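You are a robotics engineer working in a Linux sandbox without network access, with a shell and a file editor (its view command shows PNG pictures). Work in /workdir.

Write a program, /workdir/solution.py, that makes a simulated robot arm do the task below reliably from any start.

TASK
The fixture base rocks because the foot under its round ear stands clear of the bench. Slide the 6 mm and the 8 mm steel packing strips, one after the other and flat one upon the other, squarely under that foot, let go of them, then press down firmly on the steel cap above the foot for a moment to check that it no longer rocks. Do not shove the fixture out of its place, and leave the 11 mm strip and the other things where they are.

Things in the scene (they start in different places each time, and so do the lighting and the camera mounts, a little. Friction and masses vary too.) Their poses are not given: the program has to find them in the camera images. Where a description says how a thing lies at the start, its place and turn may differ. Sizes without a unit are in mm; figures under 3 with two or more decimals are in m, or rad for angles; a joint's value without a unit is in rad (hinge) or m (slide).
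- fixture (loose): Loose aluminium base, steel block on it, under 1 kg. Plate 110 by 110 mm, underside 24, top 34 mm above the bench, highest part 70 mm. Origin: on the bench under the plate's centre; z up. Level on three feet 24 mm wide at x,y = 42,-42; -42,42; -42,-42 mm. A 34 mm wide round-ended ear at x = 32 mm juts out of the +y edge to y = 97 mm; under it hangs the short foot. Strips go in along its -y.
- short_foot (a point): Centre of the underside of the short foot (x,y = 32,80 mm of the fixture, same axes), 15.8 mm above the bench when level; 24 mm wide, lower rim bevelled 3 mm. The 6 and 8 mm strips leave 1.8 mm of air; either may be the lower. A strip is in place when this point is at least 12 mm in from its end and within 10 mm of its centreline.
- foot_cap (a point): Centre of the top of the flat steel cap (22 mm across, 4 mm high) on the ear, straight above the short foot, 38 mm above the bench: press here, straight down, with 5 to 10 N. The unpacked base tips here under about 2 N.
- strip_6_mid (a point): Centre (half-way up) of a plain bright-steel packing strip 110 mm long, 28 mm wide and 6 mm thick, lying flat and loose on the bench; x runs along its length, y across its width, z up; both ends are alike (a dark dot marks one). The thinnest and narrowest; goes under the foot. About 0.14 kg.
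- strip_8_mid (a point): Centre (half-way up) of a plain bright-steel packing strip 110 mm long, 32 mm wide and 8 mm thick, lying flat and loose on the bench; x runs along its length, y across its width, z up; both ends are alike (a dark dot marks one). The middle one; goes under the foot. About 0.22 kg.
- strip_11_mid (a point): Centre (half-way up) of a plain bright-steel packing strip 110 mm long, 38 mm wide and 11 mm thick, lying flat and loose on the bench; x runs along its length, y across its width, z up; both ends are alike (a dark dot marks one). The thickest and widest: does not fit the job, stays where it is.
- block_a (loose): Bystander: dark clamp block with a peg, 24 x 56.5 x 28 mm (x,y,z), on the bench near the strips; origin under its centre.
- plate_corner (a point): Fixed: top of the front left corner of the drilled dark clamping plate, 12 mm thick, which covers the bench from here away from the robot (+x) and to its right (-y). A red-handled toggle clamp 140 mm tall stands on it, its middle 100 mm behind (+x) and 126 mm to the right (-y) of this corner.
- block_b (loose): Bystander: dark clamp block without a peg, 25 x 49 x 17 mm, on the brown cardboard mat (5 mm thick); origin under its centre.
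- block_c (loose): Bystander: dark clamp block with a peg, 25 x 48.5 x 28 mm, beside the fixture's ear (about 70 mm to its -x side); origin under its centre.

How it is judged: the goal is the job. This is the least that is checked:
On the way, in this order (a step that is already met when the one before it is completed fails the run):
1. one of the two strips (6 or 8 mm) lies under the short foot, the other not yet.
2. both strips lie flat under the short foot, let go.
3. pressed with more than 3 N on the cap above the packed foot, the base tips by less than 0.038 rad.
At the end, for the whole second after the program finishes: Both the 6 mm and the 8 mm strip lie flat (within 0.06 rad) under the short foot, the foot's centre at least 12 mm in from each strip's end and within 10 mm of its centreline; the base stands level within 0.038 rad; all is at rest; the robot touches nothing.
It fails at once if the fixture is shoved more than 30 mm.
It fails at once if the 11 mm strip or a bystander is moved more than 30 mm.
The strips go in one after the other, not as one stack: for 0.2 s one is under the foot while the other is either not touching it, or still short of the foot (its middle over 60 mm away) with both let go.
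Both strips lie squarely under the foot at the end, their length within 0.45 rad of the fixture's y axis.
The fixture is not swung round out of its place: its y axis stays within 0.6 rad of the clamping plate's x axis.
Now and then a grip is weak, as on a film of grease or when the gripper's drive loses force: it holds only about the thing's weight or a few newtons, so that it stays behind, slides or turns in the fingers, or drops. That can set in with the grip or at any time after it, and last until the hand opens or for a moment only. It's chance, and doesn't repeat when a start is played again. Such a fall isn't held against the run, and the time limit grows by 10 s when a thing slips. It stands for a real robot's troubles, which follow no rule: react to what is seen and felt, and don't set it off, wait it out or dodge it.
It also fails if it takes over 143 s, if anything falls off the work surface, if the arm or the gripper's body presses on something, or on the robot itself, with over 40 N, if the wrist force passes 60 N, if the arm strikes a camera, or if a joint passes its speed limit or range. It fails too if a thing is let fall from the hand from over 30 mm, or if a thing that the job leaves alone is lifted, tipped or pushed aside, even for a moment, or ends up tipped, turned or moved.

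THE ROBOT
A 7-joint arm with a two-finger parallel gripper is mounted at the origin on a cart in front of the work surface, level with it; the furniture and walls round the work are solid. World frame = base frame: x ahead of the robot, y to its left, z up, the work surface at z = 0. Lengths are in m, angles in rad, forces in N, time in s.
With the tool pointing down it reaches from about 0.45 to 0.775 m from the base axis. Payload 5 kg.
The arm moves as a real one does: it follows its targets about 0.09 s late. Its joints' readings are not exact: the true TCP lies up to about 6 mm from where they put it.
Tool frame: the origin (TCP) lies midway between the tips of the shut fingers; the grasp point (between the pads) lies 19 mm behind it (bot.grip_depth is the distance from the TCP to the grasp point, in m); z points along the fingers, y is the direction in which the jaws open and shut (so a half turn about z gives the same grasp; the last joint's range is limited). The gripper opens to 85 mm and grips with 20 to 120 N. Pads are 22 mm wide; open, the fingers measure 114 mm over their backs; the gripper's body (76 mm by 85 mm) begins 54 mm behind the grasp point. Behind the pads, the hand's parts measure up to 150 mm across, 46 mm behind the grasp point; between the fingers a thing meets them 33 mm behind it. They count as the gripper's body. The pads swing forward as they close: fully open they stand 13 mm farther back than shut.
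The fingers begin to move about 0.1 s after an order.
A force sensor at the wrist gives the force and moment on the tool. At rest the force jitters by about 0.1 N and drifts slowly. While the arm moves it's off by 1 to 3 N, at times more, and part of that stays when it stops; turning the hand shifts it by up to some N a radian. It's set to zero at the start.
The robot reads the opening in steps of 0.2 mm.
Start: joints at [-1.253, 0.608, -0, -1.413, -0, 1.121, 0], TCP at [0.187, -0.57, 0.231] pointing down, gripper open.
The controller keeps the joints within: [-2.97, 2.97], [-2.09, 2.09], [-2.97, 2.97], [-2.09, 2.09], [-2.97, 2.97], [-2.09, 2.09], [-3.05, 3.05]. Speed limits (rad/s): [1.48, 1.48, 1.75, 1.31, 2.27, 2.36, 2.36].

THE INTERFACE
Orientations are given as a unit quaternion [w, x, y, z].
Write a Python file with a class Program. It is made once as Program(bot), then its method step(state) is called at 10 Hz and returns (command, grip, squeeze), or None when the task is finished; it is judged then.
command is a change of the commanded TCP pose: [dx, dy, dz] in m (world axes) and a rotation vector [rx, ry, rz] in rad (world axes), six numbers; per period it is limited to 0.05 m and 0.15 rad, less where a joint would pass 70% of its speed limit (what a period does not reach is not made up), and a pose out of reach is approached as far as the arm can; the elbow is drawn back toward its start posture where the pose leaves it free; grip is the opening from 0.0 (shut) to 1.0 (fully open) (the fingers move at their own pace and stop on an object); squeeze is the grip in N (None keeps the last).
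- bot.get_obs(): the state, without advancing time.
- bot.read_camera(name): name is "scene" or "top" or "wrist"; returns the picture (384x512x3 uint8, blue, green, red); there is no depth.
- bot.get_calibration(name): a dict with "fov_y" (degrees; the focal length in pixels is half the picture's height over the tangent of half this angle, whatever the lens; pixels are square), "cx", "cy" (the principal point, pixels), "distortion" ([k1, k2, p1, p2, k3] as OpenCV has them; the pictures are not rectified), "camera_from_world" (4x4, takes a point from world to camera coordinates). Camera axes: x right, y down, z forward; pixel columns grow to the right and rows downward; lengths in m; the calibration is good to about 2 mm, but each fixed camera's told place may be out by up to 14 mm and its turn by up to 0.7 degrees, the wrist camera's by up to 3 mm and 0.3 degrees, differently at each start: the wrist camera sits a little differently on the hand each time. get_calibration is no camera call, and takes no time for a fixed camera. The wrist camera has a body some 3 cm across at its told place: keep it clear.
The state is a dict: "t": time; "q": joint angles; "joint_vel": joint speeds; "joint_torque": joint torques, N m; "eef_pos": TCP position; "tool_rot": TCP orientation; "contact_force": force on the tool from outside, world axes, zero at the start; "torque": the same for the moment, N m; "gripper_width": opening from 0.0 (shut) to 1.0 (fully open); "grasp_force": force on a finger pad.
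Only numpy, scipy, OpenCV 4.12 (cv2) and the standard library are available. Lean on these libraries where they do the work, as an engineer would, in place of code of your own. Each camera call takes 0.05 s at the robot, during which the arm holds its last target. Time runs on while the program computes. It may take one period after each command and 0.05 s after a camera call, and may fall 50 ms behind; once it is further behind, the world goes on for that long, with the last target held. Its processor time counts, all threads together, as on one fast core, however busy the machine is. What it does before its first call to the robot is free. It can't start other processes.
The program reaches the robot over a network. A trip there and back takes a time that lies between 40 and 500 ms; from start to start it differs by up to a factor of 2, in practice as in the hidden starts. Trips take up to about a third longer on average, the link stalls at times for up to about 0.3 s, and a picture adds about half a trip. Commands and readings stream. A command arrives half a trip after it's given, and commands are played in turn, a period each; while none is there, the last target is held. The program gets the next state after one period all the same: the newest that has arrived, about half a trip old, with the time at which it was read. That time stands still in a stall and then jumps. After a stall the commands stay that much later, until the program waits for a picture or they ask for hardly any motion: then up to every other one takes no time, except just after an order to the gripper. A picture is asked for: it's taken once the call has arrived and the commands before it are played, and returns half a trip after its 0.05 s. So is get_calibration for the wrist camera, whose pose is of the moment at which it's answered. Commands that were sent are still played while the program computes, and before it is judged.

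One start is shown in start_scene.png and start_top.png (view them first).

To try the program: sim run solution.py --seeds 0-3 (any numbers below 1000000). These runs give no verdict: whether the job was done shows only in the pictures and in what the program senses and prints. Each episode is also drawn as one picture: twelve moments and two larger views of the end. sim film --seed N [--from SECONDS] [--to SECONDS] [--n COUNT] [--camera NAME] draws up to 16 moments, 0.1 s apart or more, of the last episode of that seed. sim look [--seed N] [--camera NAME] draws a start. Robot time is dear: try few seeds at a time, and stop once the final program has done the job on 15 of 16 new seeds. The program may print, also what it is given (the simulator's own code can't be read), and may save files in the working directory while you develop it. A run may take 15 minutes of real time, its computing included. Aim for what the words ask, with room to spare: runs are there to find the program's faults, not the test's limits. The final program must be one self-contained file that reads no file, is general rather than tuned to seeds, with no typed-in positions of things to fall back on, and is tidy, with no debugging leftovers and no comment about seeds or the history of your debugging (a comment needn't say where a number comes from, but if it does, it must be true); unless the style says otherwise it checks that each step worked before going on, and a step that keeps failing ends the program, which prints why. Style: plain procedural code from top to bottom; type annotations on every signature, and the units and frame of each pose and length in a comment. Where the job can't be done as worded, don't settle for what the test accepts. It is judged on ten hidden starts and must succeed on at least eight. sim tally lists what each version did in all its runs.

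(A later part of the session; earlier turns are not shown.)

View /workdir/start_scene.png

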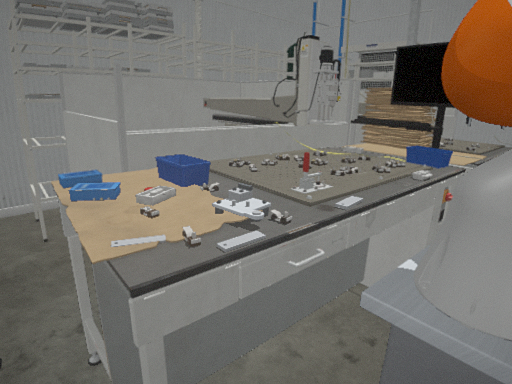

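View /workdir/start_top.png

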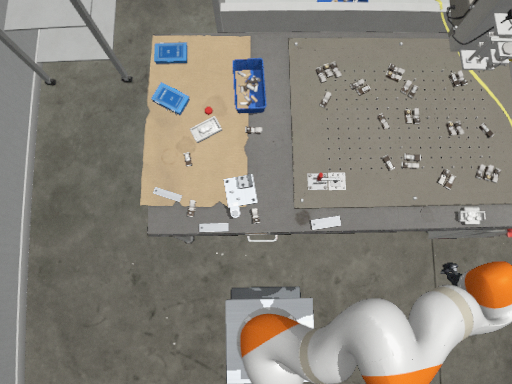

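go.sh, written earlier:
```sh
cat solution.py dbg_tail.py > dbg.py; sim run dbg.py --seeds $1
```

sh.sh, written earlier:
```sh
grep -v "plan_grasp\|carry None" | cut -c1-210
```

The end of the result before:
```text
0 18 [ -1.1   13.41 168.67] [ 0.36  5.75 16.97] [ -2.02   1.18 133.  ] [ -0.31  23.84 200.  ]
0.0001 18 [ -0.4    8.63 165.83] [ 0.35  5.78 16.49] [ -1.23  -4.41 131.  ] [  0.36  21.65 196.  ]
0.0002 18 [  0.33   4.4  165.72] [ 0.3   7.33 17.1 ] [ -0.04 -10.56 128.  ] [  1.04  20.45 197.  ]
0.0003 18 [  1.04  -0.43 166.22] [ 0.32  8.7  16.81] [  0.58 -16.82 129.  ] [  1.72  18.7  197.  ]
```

```bash
cd /workdir && cat -n solution.py | sed -n 1,520p
```

```bash
cd /workdir && cat -n solution.py | sed -n '521,$p'
```

```bash
cd /workdir && cat go.sh sh.sh dbg_tail.py ed.py; ls; sim tally
```

```text
     1	"""Pack the short foot of a rocking fixture with the 6 mm and 8 mm strips, then press on its cap.
     2	
     3	The top camera gives the layout, the wrist camera the exact poses, and touch the heights.
     4	Lengths are in m, angles in rad, forces in N and times in s. A pose is a 4x4 matrix.
     5	Frames:
     6	  world    the robot's base frame, as its joint readings have it; z up
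     7	  tool     origin at the TCP, z along the fingers, y across the jaws, +x toward the wrist camera
     8	  fixture  origin on the bench under the plate's centre, the ear toward +y, z up
     9	  strip    origin at the middle of its underside, z up, +x toward the nose (the end that goes in first)
    10	"""
    11	from dataclasses import dataclass, field
    12	from itertools import permutations, product
    13	from typing import Any, Callable, Generator, Optional
    14	
    15	import cv2
    16	import numpy as np
    17	from scipy.optimize import least_squares
    18	from scipy.spatial.transform import Rotation
    19	
    20	Array = np.ndarray
    21	Order = tuple[list[float], float, float]  # pose change (m, rad; world axes), opening (0..1), squeeze (N)
    22	Steps = Generator[Order, None, Any]
    23	
    24	# The things (m).
    25	STRIP_LENGTH = 0.110
    26	THIN, MIDDLE, THICK = (0.028, 0.006), (0.032, 0.008), (0.038, 0.011)  # width, thickness of each strip
    27	SIZES = np.array([THIN, MIDDLE, THICK])
    28	FOOT = np.array([0.032, 0.080])  # the short foot's centre, fixture frame
    29	PLATE_HALF, PLATE_TOP, FIXTURE_TOP = 0.055, 0.034, 0.070
    30	PLATE_BEVEL, STRIP_BEVEL = 0.0005, 0.00015  # by which their top edges show inside their outlines
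    31	EAR_RADIUS, CAP_TOP, FOOT_GAP, FOOT_RADIUS = 0.017, 0.038, 0.0158, 0.009  # the last: of the foot's flat underside
    32	TIPPING_ARM, MAX_TIP = 0.067, 0.038  # m from the cap to the line the base tips about; rad it may tip when packed
    33	BLOCK_TOP, BLOCK_HALF_LENGTH = 0.028, 0.030
    34	CLAMP_FROM_CORNER = np.array([0.100, -0.126])  # the toggle clamp's middle from the clamping plate's corner, world axes
    35	CLAMP_TOP, CLAMPING_PLATE_TOP = 0.140, 0.012
    36	
    37	# The hand (m, tool frame).
    38	MAX_OPENING = 0.085
    39	PAD_HALF, PAD_LENGTH = 0.011, 0.037
    40	CAMERA_AHEAD = 0.077  # the wrist camera's x
    41	RUBBER = (0.021, 0.002, 0.0006)  # the pads' dark facing: width, thickness, and how far outside the read gap it shows
    42	
    43	# The arm.
    44	PERIOD = 0.1  # s
    45	WRIST_TO_TCP = 0.30  # m along the tool's z
    46	MIN_WRIST_REACH, MAX_REACH = 0.416, 0.775  # m from the base axis
    47	STIFFNESS = 43e3  # N per m of command pushed into a hard surface
    48	
    49	# The way the job is done.
    50	SQUEEZE = 30.0  # N
    51	TIP_CLEARANCE = 0.001  # m from the fingertips to the underside of a gripped strip
    52	ENTRY_GAP = 0.023  # m from the foot's centre to a strip's nose before it goes in
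    53	HAND_GAP = 0.031  # m from the foot's centre to the TCP once it is in
    54	DEPTH = STRIP_LENGTH / 2 - HAND_GAP  # m from the foot's centre to the nose of a strip held at its middle
    55	RELEASE_GAP = 0.005  # m by which the fingers open beyond a strip's width to let it go
    56	SHOW_HEIGHT = 0.020  # m above the bench at which a strip's top stands out of the mat, yet is below the plate
    57	LOWER_LIFT, UPPER_LIFT = 0.0012, 0.0007  # m of air under each strip as it goes in
    58	LOOSE_DROP = 0.005  # m above a surface at which a strip that has slipped in the fingers is let go
    59	LOOK_HEIGHT = 0.080  # m, TCP above the bench for a wrist picture
    60	TILTS = np.array([0.0, 0.04, 0.08, 0.12, 0.18, 0.24])  # rad
    61	ATTEMPTS = 5  # per strip
    62	
    63	# The top camera's map of the bench: columns along world x, rows along world y (m).
    64	MAP_CORNER, MAP_SIZE, MAP_CELL = np.array([0.34, -0.56]), (250, 560), 0.002
    65	
    66	
    67	class Failure(Exception):
    68	    """The job cannot go on; the message says why."""
    69	
    70	
    71	class Setback(Exception):
    72	    """An attempt on a strip went wrong and can be made again; the message says how."""
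    73	
    74	
    75	@dataclass
    76	class Box:
    77	    """Something that stands on the bench."""
    78	    pose: Array  # world pose of the middle of its footprint
    79	    half: tuple[float, float]  # m, half its size along its own x and y
    80	    top: float  # m above the bench
    81	
    82	
    83	@dataclass(eq=False)
    84	class Strip:
    85	    """What is known of one packing strip."""
    86	    pose: Array  # strip frame in the world
    87	    likeness: Array  # how well each of SIZES fits what was seen of it
    88	    fragment: Optional[Array]  # world x, y (m) of the part that shows, if the mat hides much of it
    89	    width: float = 0.0  # m
    90	    thickness: float = 0.0  # m
    91	    guesses: Array = field(default_factory=lambda: np.zeros((0, 3)))  # equally likely world x, y (m), yaw (rad)
    92	    plain: bool = False  # the last wrist picture showed enough of it to leave no doubt
    93	    home: Optional[Array] = None  # world pose of the free place from which it was first lifted
    94	
    95	
    96	@dataclass
    97	class Scene:
    98	    """What is known of the bench."""
    99	    fixture: Array  # fixture frame in the world
   100	    strips: list[Strip]
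   101	    things: list[Box]  # all else that must not be touched
   102	    metal: Array  # where the top camera saw bare metal, on its map
   103	    mat_edge: Array  # where it saw the mat meet the bench, on that map
   104	    map_origin: Array  # world x, y (m) of that map's pixel (0, 0)
   105	    front: float  # world x (m) as near the robot as the bench is known to reach
   106	    heights: list[Array] = field(default_factory=list)  # world points (m) of the bench, found by touch
   107	    lower: Optional[Strip] = None  # the strip that is already under the foot
   108	
   109	
   110	@dataclass
   111	class Entry:
   112	    """A way to slide a strip in: along a line through the foot's centre, then swung square about that centre."""
   113	    cost: float
   114	    approach: float  # rad from the fixture's -y axis at which it goes in
   115	    skew: float  # rad from that axis at which it ends
   116	    side: float  # m by which its centreline passes to the left of the foot's centre
   117	    depth: float  # m by which its nose ends past the foot's centre
   118	    tilt: float  # rad that the hand leans toward the nose, to keep the wrist within reach
   119	
   120	
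   121	@dataclass
   122	class Grasp:
   123	    """A way to take hold of a strip."""
   124	    cost: float
   125	    pose: Array  # strip frame in the world, its nose toward the wrist camera
   126	    offset: float  # m from the strip's middle toward its tail
   127	    opening: float  # m between the pads on the way down
   128	    tilt: float  # rad, as in Entry
   129	    doubtful: bool  # a finger might land on a hidden part of the strip
   130	
   131	
   132	@dataclass
   133	class Arm:
   134	    """The robot, and what it was last told."""
   135	    bot: Any
   136	    state: dict[str, Any]
   137	    target: Array  # commanded tool frame in the world
   138	    opening: float = MAX_OPENING  # m, commanded
   139	    squeeze: float = SQUEEZE  # N, commanded
   140	    held_width: float = 0.0  # m, the opening read on the strip in the hand; 0 when the hand is empty
   141	    lens: dict[str, Any] = field(default_factory=dict)  # the wrist camera's calibration
   142	    mount: Array = field(default_factory=lambda: np.eye(4))  # wrist camera frame in the tool frame
   143	
   144	
   145	@dataclass
   146	class View:
   147	    """One picture, free of lens distortion."""
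   148	    colour: Array  # blue, green, red as floats
   149	    intrinsics: Array  # 3x3, pixels
   150	    pose: Array  # camera frame in the world
   151	
   152	
   153	# ---------------------------------------------------------------- geometry
   154	
   155	def pose_at(x: float = 0.0, y: float = 0.0, z: float = 0.0,
   156	            yaw: float = 0.0, pitch: float = 0.0, roll: float = 0.0) -> Array:
   157	    """Pose from a position (m) and turns about z, y and x in that order (rad), in the parent frame."""
   158	    pose = np.eye(4)
   159	    pose[:3, :3] = Rotation.from_euler("ZYX", [yaw, pitch, roll]).as_matrix()
   160	    pose[:3, 3] = x, y, z
   161	    return pose
   162	
   163	
   164	def yaw_of(pose: Array) -> float:
   165	    """Heading (rad) of a pose's x axis in its parent frame."""
   166	    return float(np.arctan2(pose[1, 0], pose[0, 0]))
   167	
   168	
   169	def transform(pose: Array, points: Array) -> Array:
   170	    """Points (m) of a pose's own frame, in its parent frame."""
   171	    return points @ pose[:3, :3].T + pose[:3, 3]
   172	
   173	
   174	def rectangle(half_x: float, half_y: float, z: float = 0.0) -> Array:
   175	    """Corners (m), anticlockwise from above, of a level rectangle round a frame's z axis."""
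   176	    return np.array([[half_x, -half_y, z], [half_x, half_y, z], [-half_x, half_y, z], [-half_x, -half_y, z]])
   177	
   178	
   179	def ear_outline() -> Array:
   180	    """Outline of the ear's top (m, fixture frame), anticlockwise from above."""
   181	    arc = np.linspace(0.0, np.pi, 13)
   182	    tip = FOOT + EAR_RADIUS * np.stack([np.cos(arc), np.sin(arc)], 1)
   183	    line = np.vstack([[tip[0, 0], PLATE_HALF], tip, [tip[-1, 0], PLATE_HALF]])
   184	    return np.column_stack([line, np.full(len(line), PLATE_TOP)])
   185	
   186	
   187	# ---------------------------------------------------------------- pictures
   188	
   189	def make_view(image: Array, calibration: dict[str, Any], pose: Array) -> View:
   190	    """Undistort a picture taken by a camera at the given world pose."""
   191	    focal = image.shape[0] / 2 / np.tan(np.radians(calibration["fov_y"]) / 2)  # pixels
   192	    intrinsics = np.array([[focal, 0, calibration["cx"]], [0, focal, calibration["cy"]], [0, 0, 1]])
   193	    lens = np.asarray(calibration["distortion"], float)
   194	    maps = cv2.initUndistortRectifyMap(intrinsics, lens, None, intrinsics, image.shape[1::-1], cv2.CV_32FC1)
   195	    colour = cv2.remap(image.astype(np.float32), *maps, cv2.INTER_CUBIC, borderMode=cv2.BORDER_REPLICATE)
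   196	    return View(colour, intrinsics, pose)
   197	
   198	
   199	def project(view: View, points: Array) -> Array:
   200	    """Pixels at which world points (m) appear."""
   201	    rays = (points - view.pose[:3, 3]) @ view.pose[:3, :3] @ view.intrinsics.T
   202	    return rays[..., :2] / rays[..., 2:]
   203	
   204	
   205	def homography(view: View, plane: Array, cell: float) -> Array:
   206	    """The 3x3 map to a view's pixels from cells, `cell` m apart, on the xy plane of a world pose."""
   207	    return view.intrinsics @ (np.linalg.inv(view.pose) @ plane)[:3, [0, 1, 3]] * [cell, cell, 1.0]
   208	
   209	
   210	def rectify(view: View, image: Array, plane: Array, size: tuple[int, int], cell: float) -> Array:
   211	    """Resample a layer of a view on the xy plane of a world pose: pixel (0, 0) at its origin, `cell` m apart."""
   212	    return cv2.warpPerspective(image, homography(view, plane, cell), size, flags=cv2.INTER_LINEAR | cv2.WARP_INVERSE_MAP)
   213	
   214	
   215	def warmth(colour: Array) -> Array:
   216	    """How much redder than blue each pixel is (-1..1): high on cardboard, near zero on steel and bench."""
   217	    return (colour[..., 2] - colour[..., 0]) / (colour[..., 2] + colour[..., 0] + 10.0)
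   218	
   219	
   220	def whiteness(colour: Array) -> Array:
   221	    """Brightness in which the cardboard comes out darker than steel, even than steel in shadow."""
   222	    return colour[..., 0] - 2.0 * np.maximum(colour[..., 2] - colour[..., 0] - 8.0, 0.0)
   223	
   224	
   225	# ---------------------------------------------------------------- the layout, from the top camera
   226	
   227	def fill_outline(layer: Array, points: Array, corner: Array, value: float) -> None:
   228	    """Fill a polygon (m) on a map layer whose pixel (0, 0) lies at `corner` (m, same frame)."""
   229	    pixels = np.round((points[:, :2] - corner) / MAP_CELL * 16).astype(np.int32)
   230	    cv2.fillPoly(layer, [pixels], value, shift=4)
   231	
   232	
   233	def footprint(outlines: list[Array]) -> Array:
   234	    """Mask of the map cells inside any of these polygons (m, world)."""
   235	    layer = np.zeros(MAP_SIZE[::-1], np.uint8)
   236	    for line in outlines:
   237	        fill_outline(layer, line, MAP_CORNER, 1)
   238	    return layer > 0
   239	
   240	
   241	def match_shape(inside: Array, around: Array, outlines: list[Array], yaws: Array) -> tuple[Array, Array]:
   242	    """For each map cell, the best score (m^2) of a shape there and the yaw (rad) that gives it.
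   243	
   244	    The score sums `inside` over the shape (outlines in m, its own frame) less `around` over a rim round it.
   245	    """
   246	    radius = int(max(np.linalg.norm(line[:, :2], axis=1).max() for line in outlines) / MAP_CELL) + 4
   247	    best, best_yaw = np.full(inside.shape, -np.inf, np.float32), np.zeros(inside.shape)
   248	    for yaw in yaws:
   249	        shape = np.zeros((2 * radius + 1, 2 * radius + 1), np.float32)
   250	        for line in outlines:
   251	            fill_outline(shape, transform(pose_at(yaw=yaw), line), np.full(2, -radius * MAP_CELL), 1.0)
   252	        rim = cv2.dilate(shape, np.ones((7, 7))) - shape
   253	        score = (cv2.filter2D(inside, -1, shape, borderType=cv2.BORDER_CONSTANT)
   254	                 - cv2.filter2D(around, -1, rim, borderType=cv2.BORDER_CONSTANT)) * MAP_CELL ** 2
   255	        best_yaw[score > best] = yaw
   256	        best = np.maximum(best, score)
   257	    return best, best_yaw
   258	
   259	
   260	def best_match(score: Array, yaws: Array) -> tuple[Array, float]:
   261	    """World pose and score (m^2) of the best cell of a match."""
   262	    row, column = np.unravel_index(score.argmax(), score.shape)
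   263	    x, y = MAP_CORNER + MAP_CELL * np.array([column, row])
   264	    return pose_at(x, y, yaw=yaws[row, column]), float(score[row, column])
   265	
   266	
   267	def grow(mask: Array, cells: int) -> Array:
   268	    """A mask widened by so many cells on every side."""
   269	    return cv2.dilate(mask.astype(np.uint8), np.ones((2 * cells + 1, 2 * cells + 1))) > 0
   270	
   271	
   272	def thick_parts(mask: Array, cells: int) -> Array:
   273	    """The parts of a mask that hold a disc so many cells across."""
   274	    disc = cv2.getStructuringElement(cv2.MORPH_ELLIPSE, (cells, cells))
   275	    return cv2.morphologyEx(mask.astype(np.uint8), cv2.MORPH_OPEN, disc, borderValue=0) > 0
   276	
   277	
   278	def map_layers(view: View) -> tuple[Array, Array, Array, Array]:
   279	    """Masks, on the map of the bench, of bright metal, cardboard, the blocks' dark brown, and red."""
< truncated lines 280-298 >
...e smallest box, with a little to spare, round a blob of the map; its x axis is the longer one."""
   299	    centre, (length, width), degrees = cv2.minAreaRect(cv2.findNonZero(blob.astype(np.uint8)))
   300	    if length < width:
   301	        length, width, degrees = width, length, degrees + 90
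   302	    pose = pose_at(*(MAP_CORNER + MAP_CELL * np.array(centre)), yaw=np.radians(degrees))
   303	    return Box(pose, ((length / 2 + 1) * MAP_CELL, (width / 2 + 0.5) * MAP_CELL), top)
   304	
   305	
   306	def clusters(metal: Array, beside: Array) -> list[Array]:
   307	    """Masks of the clusters of metal on the map, each with the parts of `beside` that touch it."""
   308	    solid = cv2.morphologyEx((metal | beside & grow(metal, 5)).astype(np.uint8), cv2.MORPH_CLOSE, np.ones((5, 5)))
   309	    labels = cv2.connectedComponents(solid)[1]
   310	    return [labels == label for label in np.unique(labels[thick_parts(metal, 6)]) if label > 0]
   311	
   312	
   313	def apparent_width(view: View, pose: Array, mat: Array) -> float:
   314	    """Distance (m) between the long edges of a strip at about this world pose; nan if the mat hides them."""
   315	    spots = transform(pose, np.array([[x, y, 0] for x in np.arange(-0.045, 0.045, 0.001) for y in (-0.01, 0, 0.01)]))
   316	    columns, rows = np.round((spots[:, :2] - MAP_CORNER) / MAP_CELL).astype(int).T
   317	    bare = ~mat[rows, columns].reshape(-1, 3).any(1)
   318	    if bare.sum() < 40:
   319	        return np.nan
   320	    patch = rectify(view, whiteness(view.colour), pose @ pose_at(-0.045, -0.028, MIDDLE[1]), (len(bare), 56), 0.001)
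   321	    slope = np.diff(patch[:, bare].mean(1))
   322	    return float(slope.argmin() - slope.argmax()) * 0.001
   323	
   324	
   325	def name_strips(strips: list[Strip]) -> None:
   326	    """Give the three strips the three sizes in the way that best fits what was seen of them."""
   327	    kinds = max(permutations(range(3)), key=lambda ks: sum(strip.likeness[k] for strip, k in zip(strips, ks)))
   328	    for strip, kind in zip(strips, kinds):
   329	        strip.width, strip.thickness = SIZES[kind]
   330	
   331	
   332	def read_layout(view: View) -> Scene:
   333	    """Find everything in the top picture; its world poses are out by up to a few cm, all alike."""
   334	    metal, mat, brown, red = map_layers(view)
   335	    rows, columns = np.indices(metal.shape)
   336	    reachable = np.hypot(MAP_CORNER[0] + columns * MAP_CELL, MAP_CORNER[1] + rows * MAP_CELL) < MAX_REACH
   337	
   338	    # The clamping plate is found by its red-handled clamp; nothing on it matters.
   339	    clamps = [blob for blob in clusters(metal, red) if (blob & red).any()]
   340	    if not clamps:
   341	        raise Failure("the toggle clamp is not in the top picture")
   342	    clamp = box_round(max(clamps, key=np.sum), CLAMP_TOP)
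   343	    plate = Box(pose_at(*(clamp.pose[:2, 3] - CLAMP_FROM_CORNER + [0.5, -0.5])), (0.5, 0.5), CLAMPING_PLATE_TOP)
   344	    metal &= ~footprint([transform(plate.pose, rectangle(*plate.half))])
   345	
   346	    bright = metal.astype(np.float32)
   347	    outlines = [rectangle(PLATE_HALF, PLATE_HALF), ear_outline()]
   348	    score, yaws = match_shape(2 * bright - 1, bright, outlines, np.pi / 2 + np.arange(-0.8, 0.81, 0.08))
   349	    fixture, area = best_match(np.where(reachable, score, -1), yaws)
   350	    if area < 0.006:
   351	        raise Failure("the fixture is not in the top picture")
   352	    covered = grow(footprint([transform(fixture, line) for line in outlines]), 3)
   353	    metal &= ~covered
   354	    eye = view.pose[:3, 3]  # the plate's top is higher than the map's plane, so it appears shifted
   355	    fixture[:2, 3] += (eye[:2] - fixture[:2, 3]) * (PLATE_TOP - MIDDLE[1]) / (eye[2] - MIDDLE[1])
   356	
   357	    # The mat can hide much of a strip. So metal speaks for a strip, bare bench against, and mat neither way.
   358	    evidence = np.select([metal, covered, grow(mat, 1)], [1.0, -0.2, 0.0], -1.0).astype(np.float32)
   359	    for blob in clusters(metal, brown):
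   360	        is_block = (blob & brown).sum() >= 12 and box_round(blob, 0.0).half[0] < 0.045
   361	        if is_block or thick_parts(blob, 25).any():
   362	            evidence[grow(blob, 4)] = -1.0
   363	    evidence[~reachable] = -1.0
   364	    strips, rest = [], metal.copy()
   365	    score = np.zeros(metal.shape)
   366	    for _ in range(3):
   367	        if score.max() < 0.6 * STRIP_LENGTH * THIN[0]:  # a poor match may lean on the strips already found
   368	            score, yaws = match_shape(evidence, 0.3 * (evidence > 0).astype(np.float32),
   369	                                      [rectangle(STRIP_LENGTH / 2, THIN[0] / 2)],
   370	                                      np.pi / 2 + np.arange(-0.84, 0.85, 0.06))
   371	        pose, area = best_match(score, yaws)
   372	        if area < 1e-5:
   373	            raise Failure("fewer than three strips show in the top picture")
   374	        hidden = max(0.0, 1.0 - area / (0.8 * STRIP_LENGTH * THIN[0]))
   375	        width_error = np.nan_to_num(np.abs(apparent_width(view, pose, mat) + 0.001 - SIZES[:, 0]))
   376	        likeness = -1000 * width_error - hidden ** 2 * np.array([0.0, 2.0, 20.0])  # a thick strip shows more
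   377	        taken = footprint([transform(pose, rectangle(0.061, 0.025))])
   378	        shows = MAP_CORNER + MAP_CELL * np.argwhere(taken & metal).mean(0)[::-1]
   379	        strips.append(Strip(pose, likeness, shows if hidden > 0.25 else None))
   380	        rest &= ~taken
   381	        evidence[taken & metal] = -1.0
   382	        score[footprint([transform(pose, rectangle(0.112, 0.040))])] = -1.0
   383	    name_strips(strips)
   384	
   385	    things = [box_round(blob, BLOCK_TOP) for blob in clusters(rest & reachable, brown)]
   386	    for box in things:  # a block in shadow shows only its head: its tail may be at either end
   387	        box.half = (max(box.half[0], 2 * BLOCK_HALF_LENGTH - box.half[0]), box.half[1])
   388	    front = min(transform(strip.pose, rectangle(STRIP_LENGTH / 2, strip.width / 2))[:, 0].min() for strip in strips)
   389	    mat_edge = grow(thick_parts(~mat & ~grow(metal, 2), 3), 3) & grow(mat, 3)
   390	    return Scene(fixture, strips, things + [plate, clamp], metal, mat_edge, MAP_CORNER.copy(), front)
   391	
   392	
   393	# ---------------------------------------------------------------- exact poses, from the wrist camera
   394	
   395	def fingers_back(opening: float) -> float:
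   396	    """How far (m) the fingertips stand behind the TCP at this opening (m): the pads swing on an arc."""
   397	    return 0.96 * (0.0569 - np.sqrt(0.05715 ** 2 - (opening / 2 - 0.005) ** 2))
   398	
   399	
   400	def corners(low: tuple[float, float, float], high: tuple[float, float, float]) -> Array:
   401	    """The eight corners (m) of a box with these opposite corners, in the same frame."""
   402	    return np.array(list(product(*zip(low, high))))
   403	
   404	
   405	def hand_solids(tool: Array, opening: float) -> list[Array]:
   406	    """World points (m) spanning the parts of the hand that block the wrist camera's view."""
   407	    tip, inner = -fingers_back(opening), opening / 2
   408	    pad = corners((-PAD_HALF - 0.001, inner - 0.001, tip - PAD_LENGTH), (PAD_HALF + 0.001, inner + 0.012, tip + 0.001))
   409	    link = corners((-0.02, inner - 0.002, -0.075), (0.016, 0.075, tip - 0.024))
   410	    palm = corners((-0.03, -0.045, -0.085), (0.011, 0.045, -0.072))
   411	    return [transform(tool, part) for part in (pad, link, pad * [1, -1, 1], link * [1, -1, 1], palm)]
   412	
   413	
   414	def fixture_solids(fixture: Array) -> list[Array]:
   415	    """World points (m) spanning the fixture's plate and its ear."""
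   416	    edge = PLATE_HALF + 0.001
   417	    ear = (ear_outline() - [*FOOT, 0]) * [1.08, 1.08, 1] + [*FOOT, 0]
   418	    return [transform(fixture, corners((-edge, -edge, 0.024), (edge, edge, PLATE_TOP))),
   419	            transform(fixture, np.vstack([ear, ear - [0, 0, 0.010]]))]
   420	
   421	
   422	def open_view(view: View, solids: list[Array]) -> Array:
   423	    """A layer that is 1 where the view passes these convex solids (world points, m) and 0 where it meets them."""
   424	    layer = np.ones(view.colour.shape[:2], np.float32)
   425	    for solid in solids:
   426	        if ((solid - view.pose[:3, 3]) @ view.pose[:3, 2]).min() > 0.02:  # else it is far out to the side
   427	            cv2.fillConvexPoly(layer, cv2.convexHull(np.round(project(view, solid)).astype(np.int32)), 0.0)
   428	    return layer
   429	
   430	
   431	def sides(line: Array, closed: bool = False) -> Array:
   432	    """The (start, end) pairs along a chain of points."""
   433	    pairs = np.stack([line, np.roll(line, -1, 0)], 1)
   434	    return pairs if closed else pairs[:-1]
   435	
   436	
   437	def fit_edges(view: View, image: Array, clear: Array, edges: Array, place: Callable[[Array], Array], spread: Array,
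   438	              reaches: tuple[int, ...]) -> tuple[Array, float]:
   439	    """Fit a model's edges, each with its brighter side on the left, to a picture.
   440	
   441	    `edges` are (start, end) pairs in m in the model's frame, and `place` gives that frame's world pose for some
   442	    parameters, which start at zero and are expected within `spread`. Each round looks for the edges so many pixels
   443	    to either side. Returns the parameters and the length of edge (m) that agrees with them.
   444	    """
   445	    step = 0.001
   446	    counts = np.maximum(np.linalg.norm(edges[:, 1] - edges[:, 0], axis=1) / step, 1).astype(int)
   447	    points = np.vstack([a + np.outer((np.arange(n) + 0.5) / n, b - a) for (a, b), n in zip(edges, counts)])
   448	    ahead = points + 0.01 * np.repeat(edges[:, 1] - edges[:, 0], counts, 0)
   449	    values, agreeing = np.zeros(len(spread)), 0.0
   450	    for reach in reaches:
   451	        pixels = project(view, transform(place(values), points))
   452	        along = project(view, transform(place(values), ahead)) - pixels
   453	        outward = along[:, ::-1] * [-1, 1] / np.linalg.norm(along, axis=1, keepdims=True)
   454	        offsets = np.arange(-reach - 1, reach + 1.1, 0.25)
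   455	        probes = (pixels[:, None] + offsets[:, None] * outward[:, None]).astype(np.float32)
   456	        profile = cv2.remap(image, probes, None, cv2.INTER_CUBIC)
   457	        fall = profile[:, :-8] - profile[:, 8:]
   458	        rows, peak = np.arange(len(points)), fall.argmax(1)
   459	        usable = ((fall[rows, peak] > np.maximum(0.2 * profile[rows, peak], 10))
   460	                  & (cv2.remap(clear, probes, None, cv2.INTER_NEAREST)[rows, peak + 4] > 0))
   461	        if usable.sum() < 10:
   462	            return values, 0.0
   463	        colours = cv2.remap(view.colour, probes, None, cv2.INTER_CUBIC)  # plain colour locates an edge without bias
   464	        change = colours[:, :-8] - colours[:, 8:]
   465	        fall = np.einsum("pok,pk->po", change, change[rows, peak])
   466	        weights = np.maximum(fall - 0.5 * fall[rows, peak][:, None], 0)
   467	        weights *= np.abs(np.arange(fall.shape[1]) - peak[:, None]) <= 7
   468	        found = pixels + outward * ((weights @ offsets[4:-4]) / (weights.sum(1) + 1e-9))[:, None]
   469	
   470	        def gaps(trial: Array) -> Array:
   471	            """Pixels from each edge point to the edge found for it."""
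   472	            misses = project(view, transform(place(trial), points[usable])) - found[usable]
   473	            return (misses * outward[usable]).sum(1)
   474	
   475	        def errors(trial: Array) -> Array:
   476	            """The gaps, levelling off for stray edges, then the pull toward the start."""
   477	            return np.concatenate([0.3 * reach * np.tanh(gaps(trial) / (0.3 * reach)), 0.7 * trial / spread])
   478	
   479	        values = least_squares(errors, values, x_scale=spread, max_nfev=12).x
   480	        agreeing = float((np.abs(gaps(values)) < 1.0).sum() * step)
   481	    return values, agreeing
   482	
   483	
   484	def mount_error(view: View, tool: Array, opening: float) -> Array:
   485	    """Where the pads' dark inner faces appear (m, tool axes), relative to where the told mount puts them."""
   486	    x, y, tip = RUBBER[0] / 2, opening / 2 + RUBBER[2], -fingers_back(opening)
   487	    face = np.array([[x, y + RUBBER[1], tip - 0.03], [x, y + RUBBER[1], tip], [x, y, tip],
   488	                     [-x, y, tip], [-x, y, tip - 0.03]])
   489	    edges = np.vstack([sides(face[::-1]), sides(face * [1, -1, 1])])
   490	    return fit_edges(view, view.colour[..., 1].copy(), open_view(view, []), edges, lambda v: tool @ pose_at(*v),
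   491	                     np.full(3, 0.003), (9, 4, 2))
   492	
   493	
   494	def fit_fixture(view: View, fixture: Array, reaches: tuple[int, ...]) -> tuple[Array, float]:
   495	    """The fixture's world pose, refined on its top edges, and the length of edge (m) that agrees."""
   496	    half, ear = PLATE_HALF - PLATE_BEVEL, ear_outline()
   497	    outline = np.vstack([[half, -half, PLATE_TOP], [half, half, PLATE_TOP], ear,
   498	                         [-half, half, PLATE_TOP], [-half, 0.0, PLATE_TOP]])
   499	    values, agreeing = fit_edges(view, whiteness(view.colour), open_view(view, []), sides(outline),
   500	                                 lambda v: fixture @ pose_at(*v), np.array([0.02, 0.02, 0.006, 0.1]), reaches)
   501	    return fixture @ pose_at(*values), agreeing
   502	
   503	
   504	def search_strip(view: View, clear: Array, may_be_steel: Array, around: Array, size: Array,
   505	                 window: tuple[float, float, float], spread: tuple[float, float]) -> tuple[Array, float]:
   506	    """The level poses of a strip near the world pose `around` that the picture's edges allow, and their score.
   507	
   508	    `window` bounds the search (m along, m across, rad) and `spread` is the expected error (m, rad). An outline
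   509	    gains for each mm that runs along a steel edge and loses for each that runs over bare bench or steel; the mat,
   510	    which may hide the strip, counts little. Poses are rows of world x, y (m) and yaw (rad), the best first.
   511	    """
   512	    cell, allowed = 0.001, 4.0
   513	    length, width = round(STRIP_LENGTH / cell), round(size[0] / cell)
   514	    reach_x, reach_y = round(window[0] / cell), round(window[1] / cell)
   515	    patch = (length + 2 * reach_x + 7, width + 2 * reach_y + 7)
   516	    shifts = np.stack(np.meshgrid(np.arange(-reach_x, reach_x + 1), np.arange(-reach_y, reach_y + 1), [0]), -1)
   517	    shifts = shifts[:, :, 0] * cell
   518	    layers = np.dstack([whiteness(view.colour), warmth(view.colour) < 0.11, clear, may_be_steel]).astype(np.float32)
   519	    poses, scores = [], []
   520	    for turn in 0.025 * np.arange(-round(window[2] / 0.025), round(window[2] / 0.025) + 1):
```

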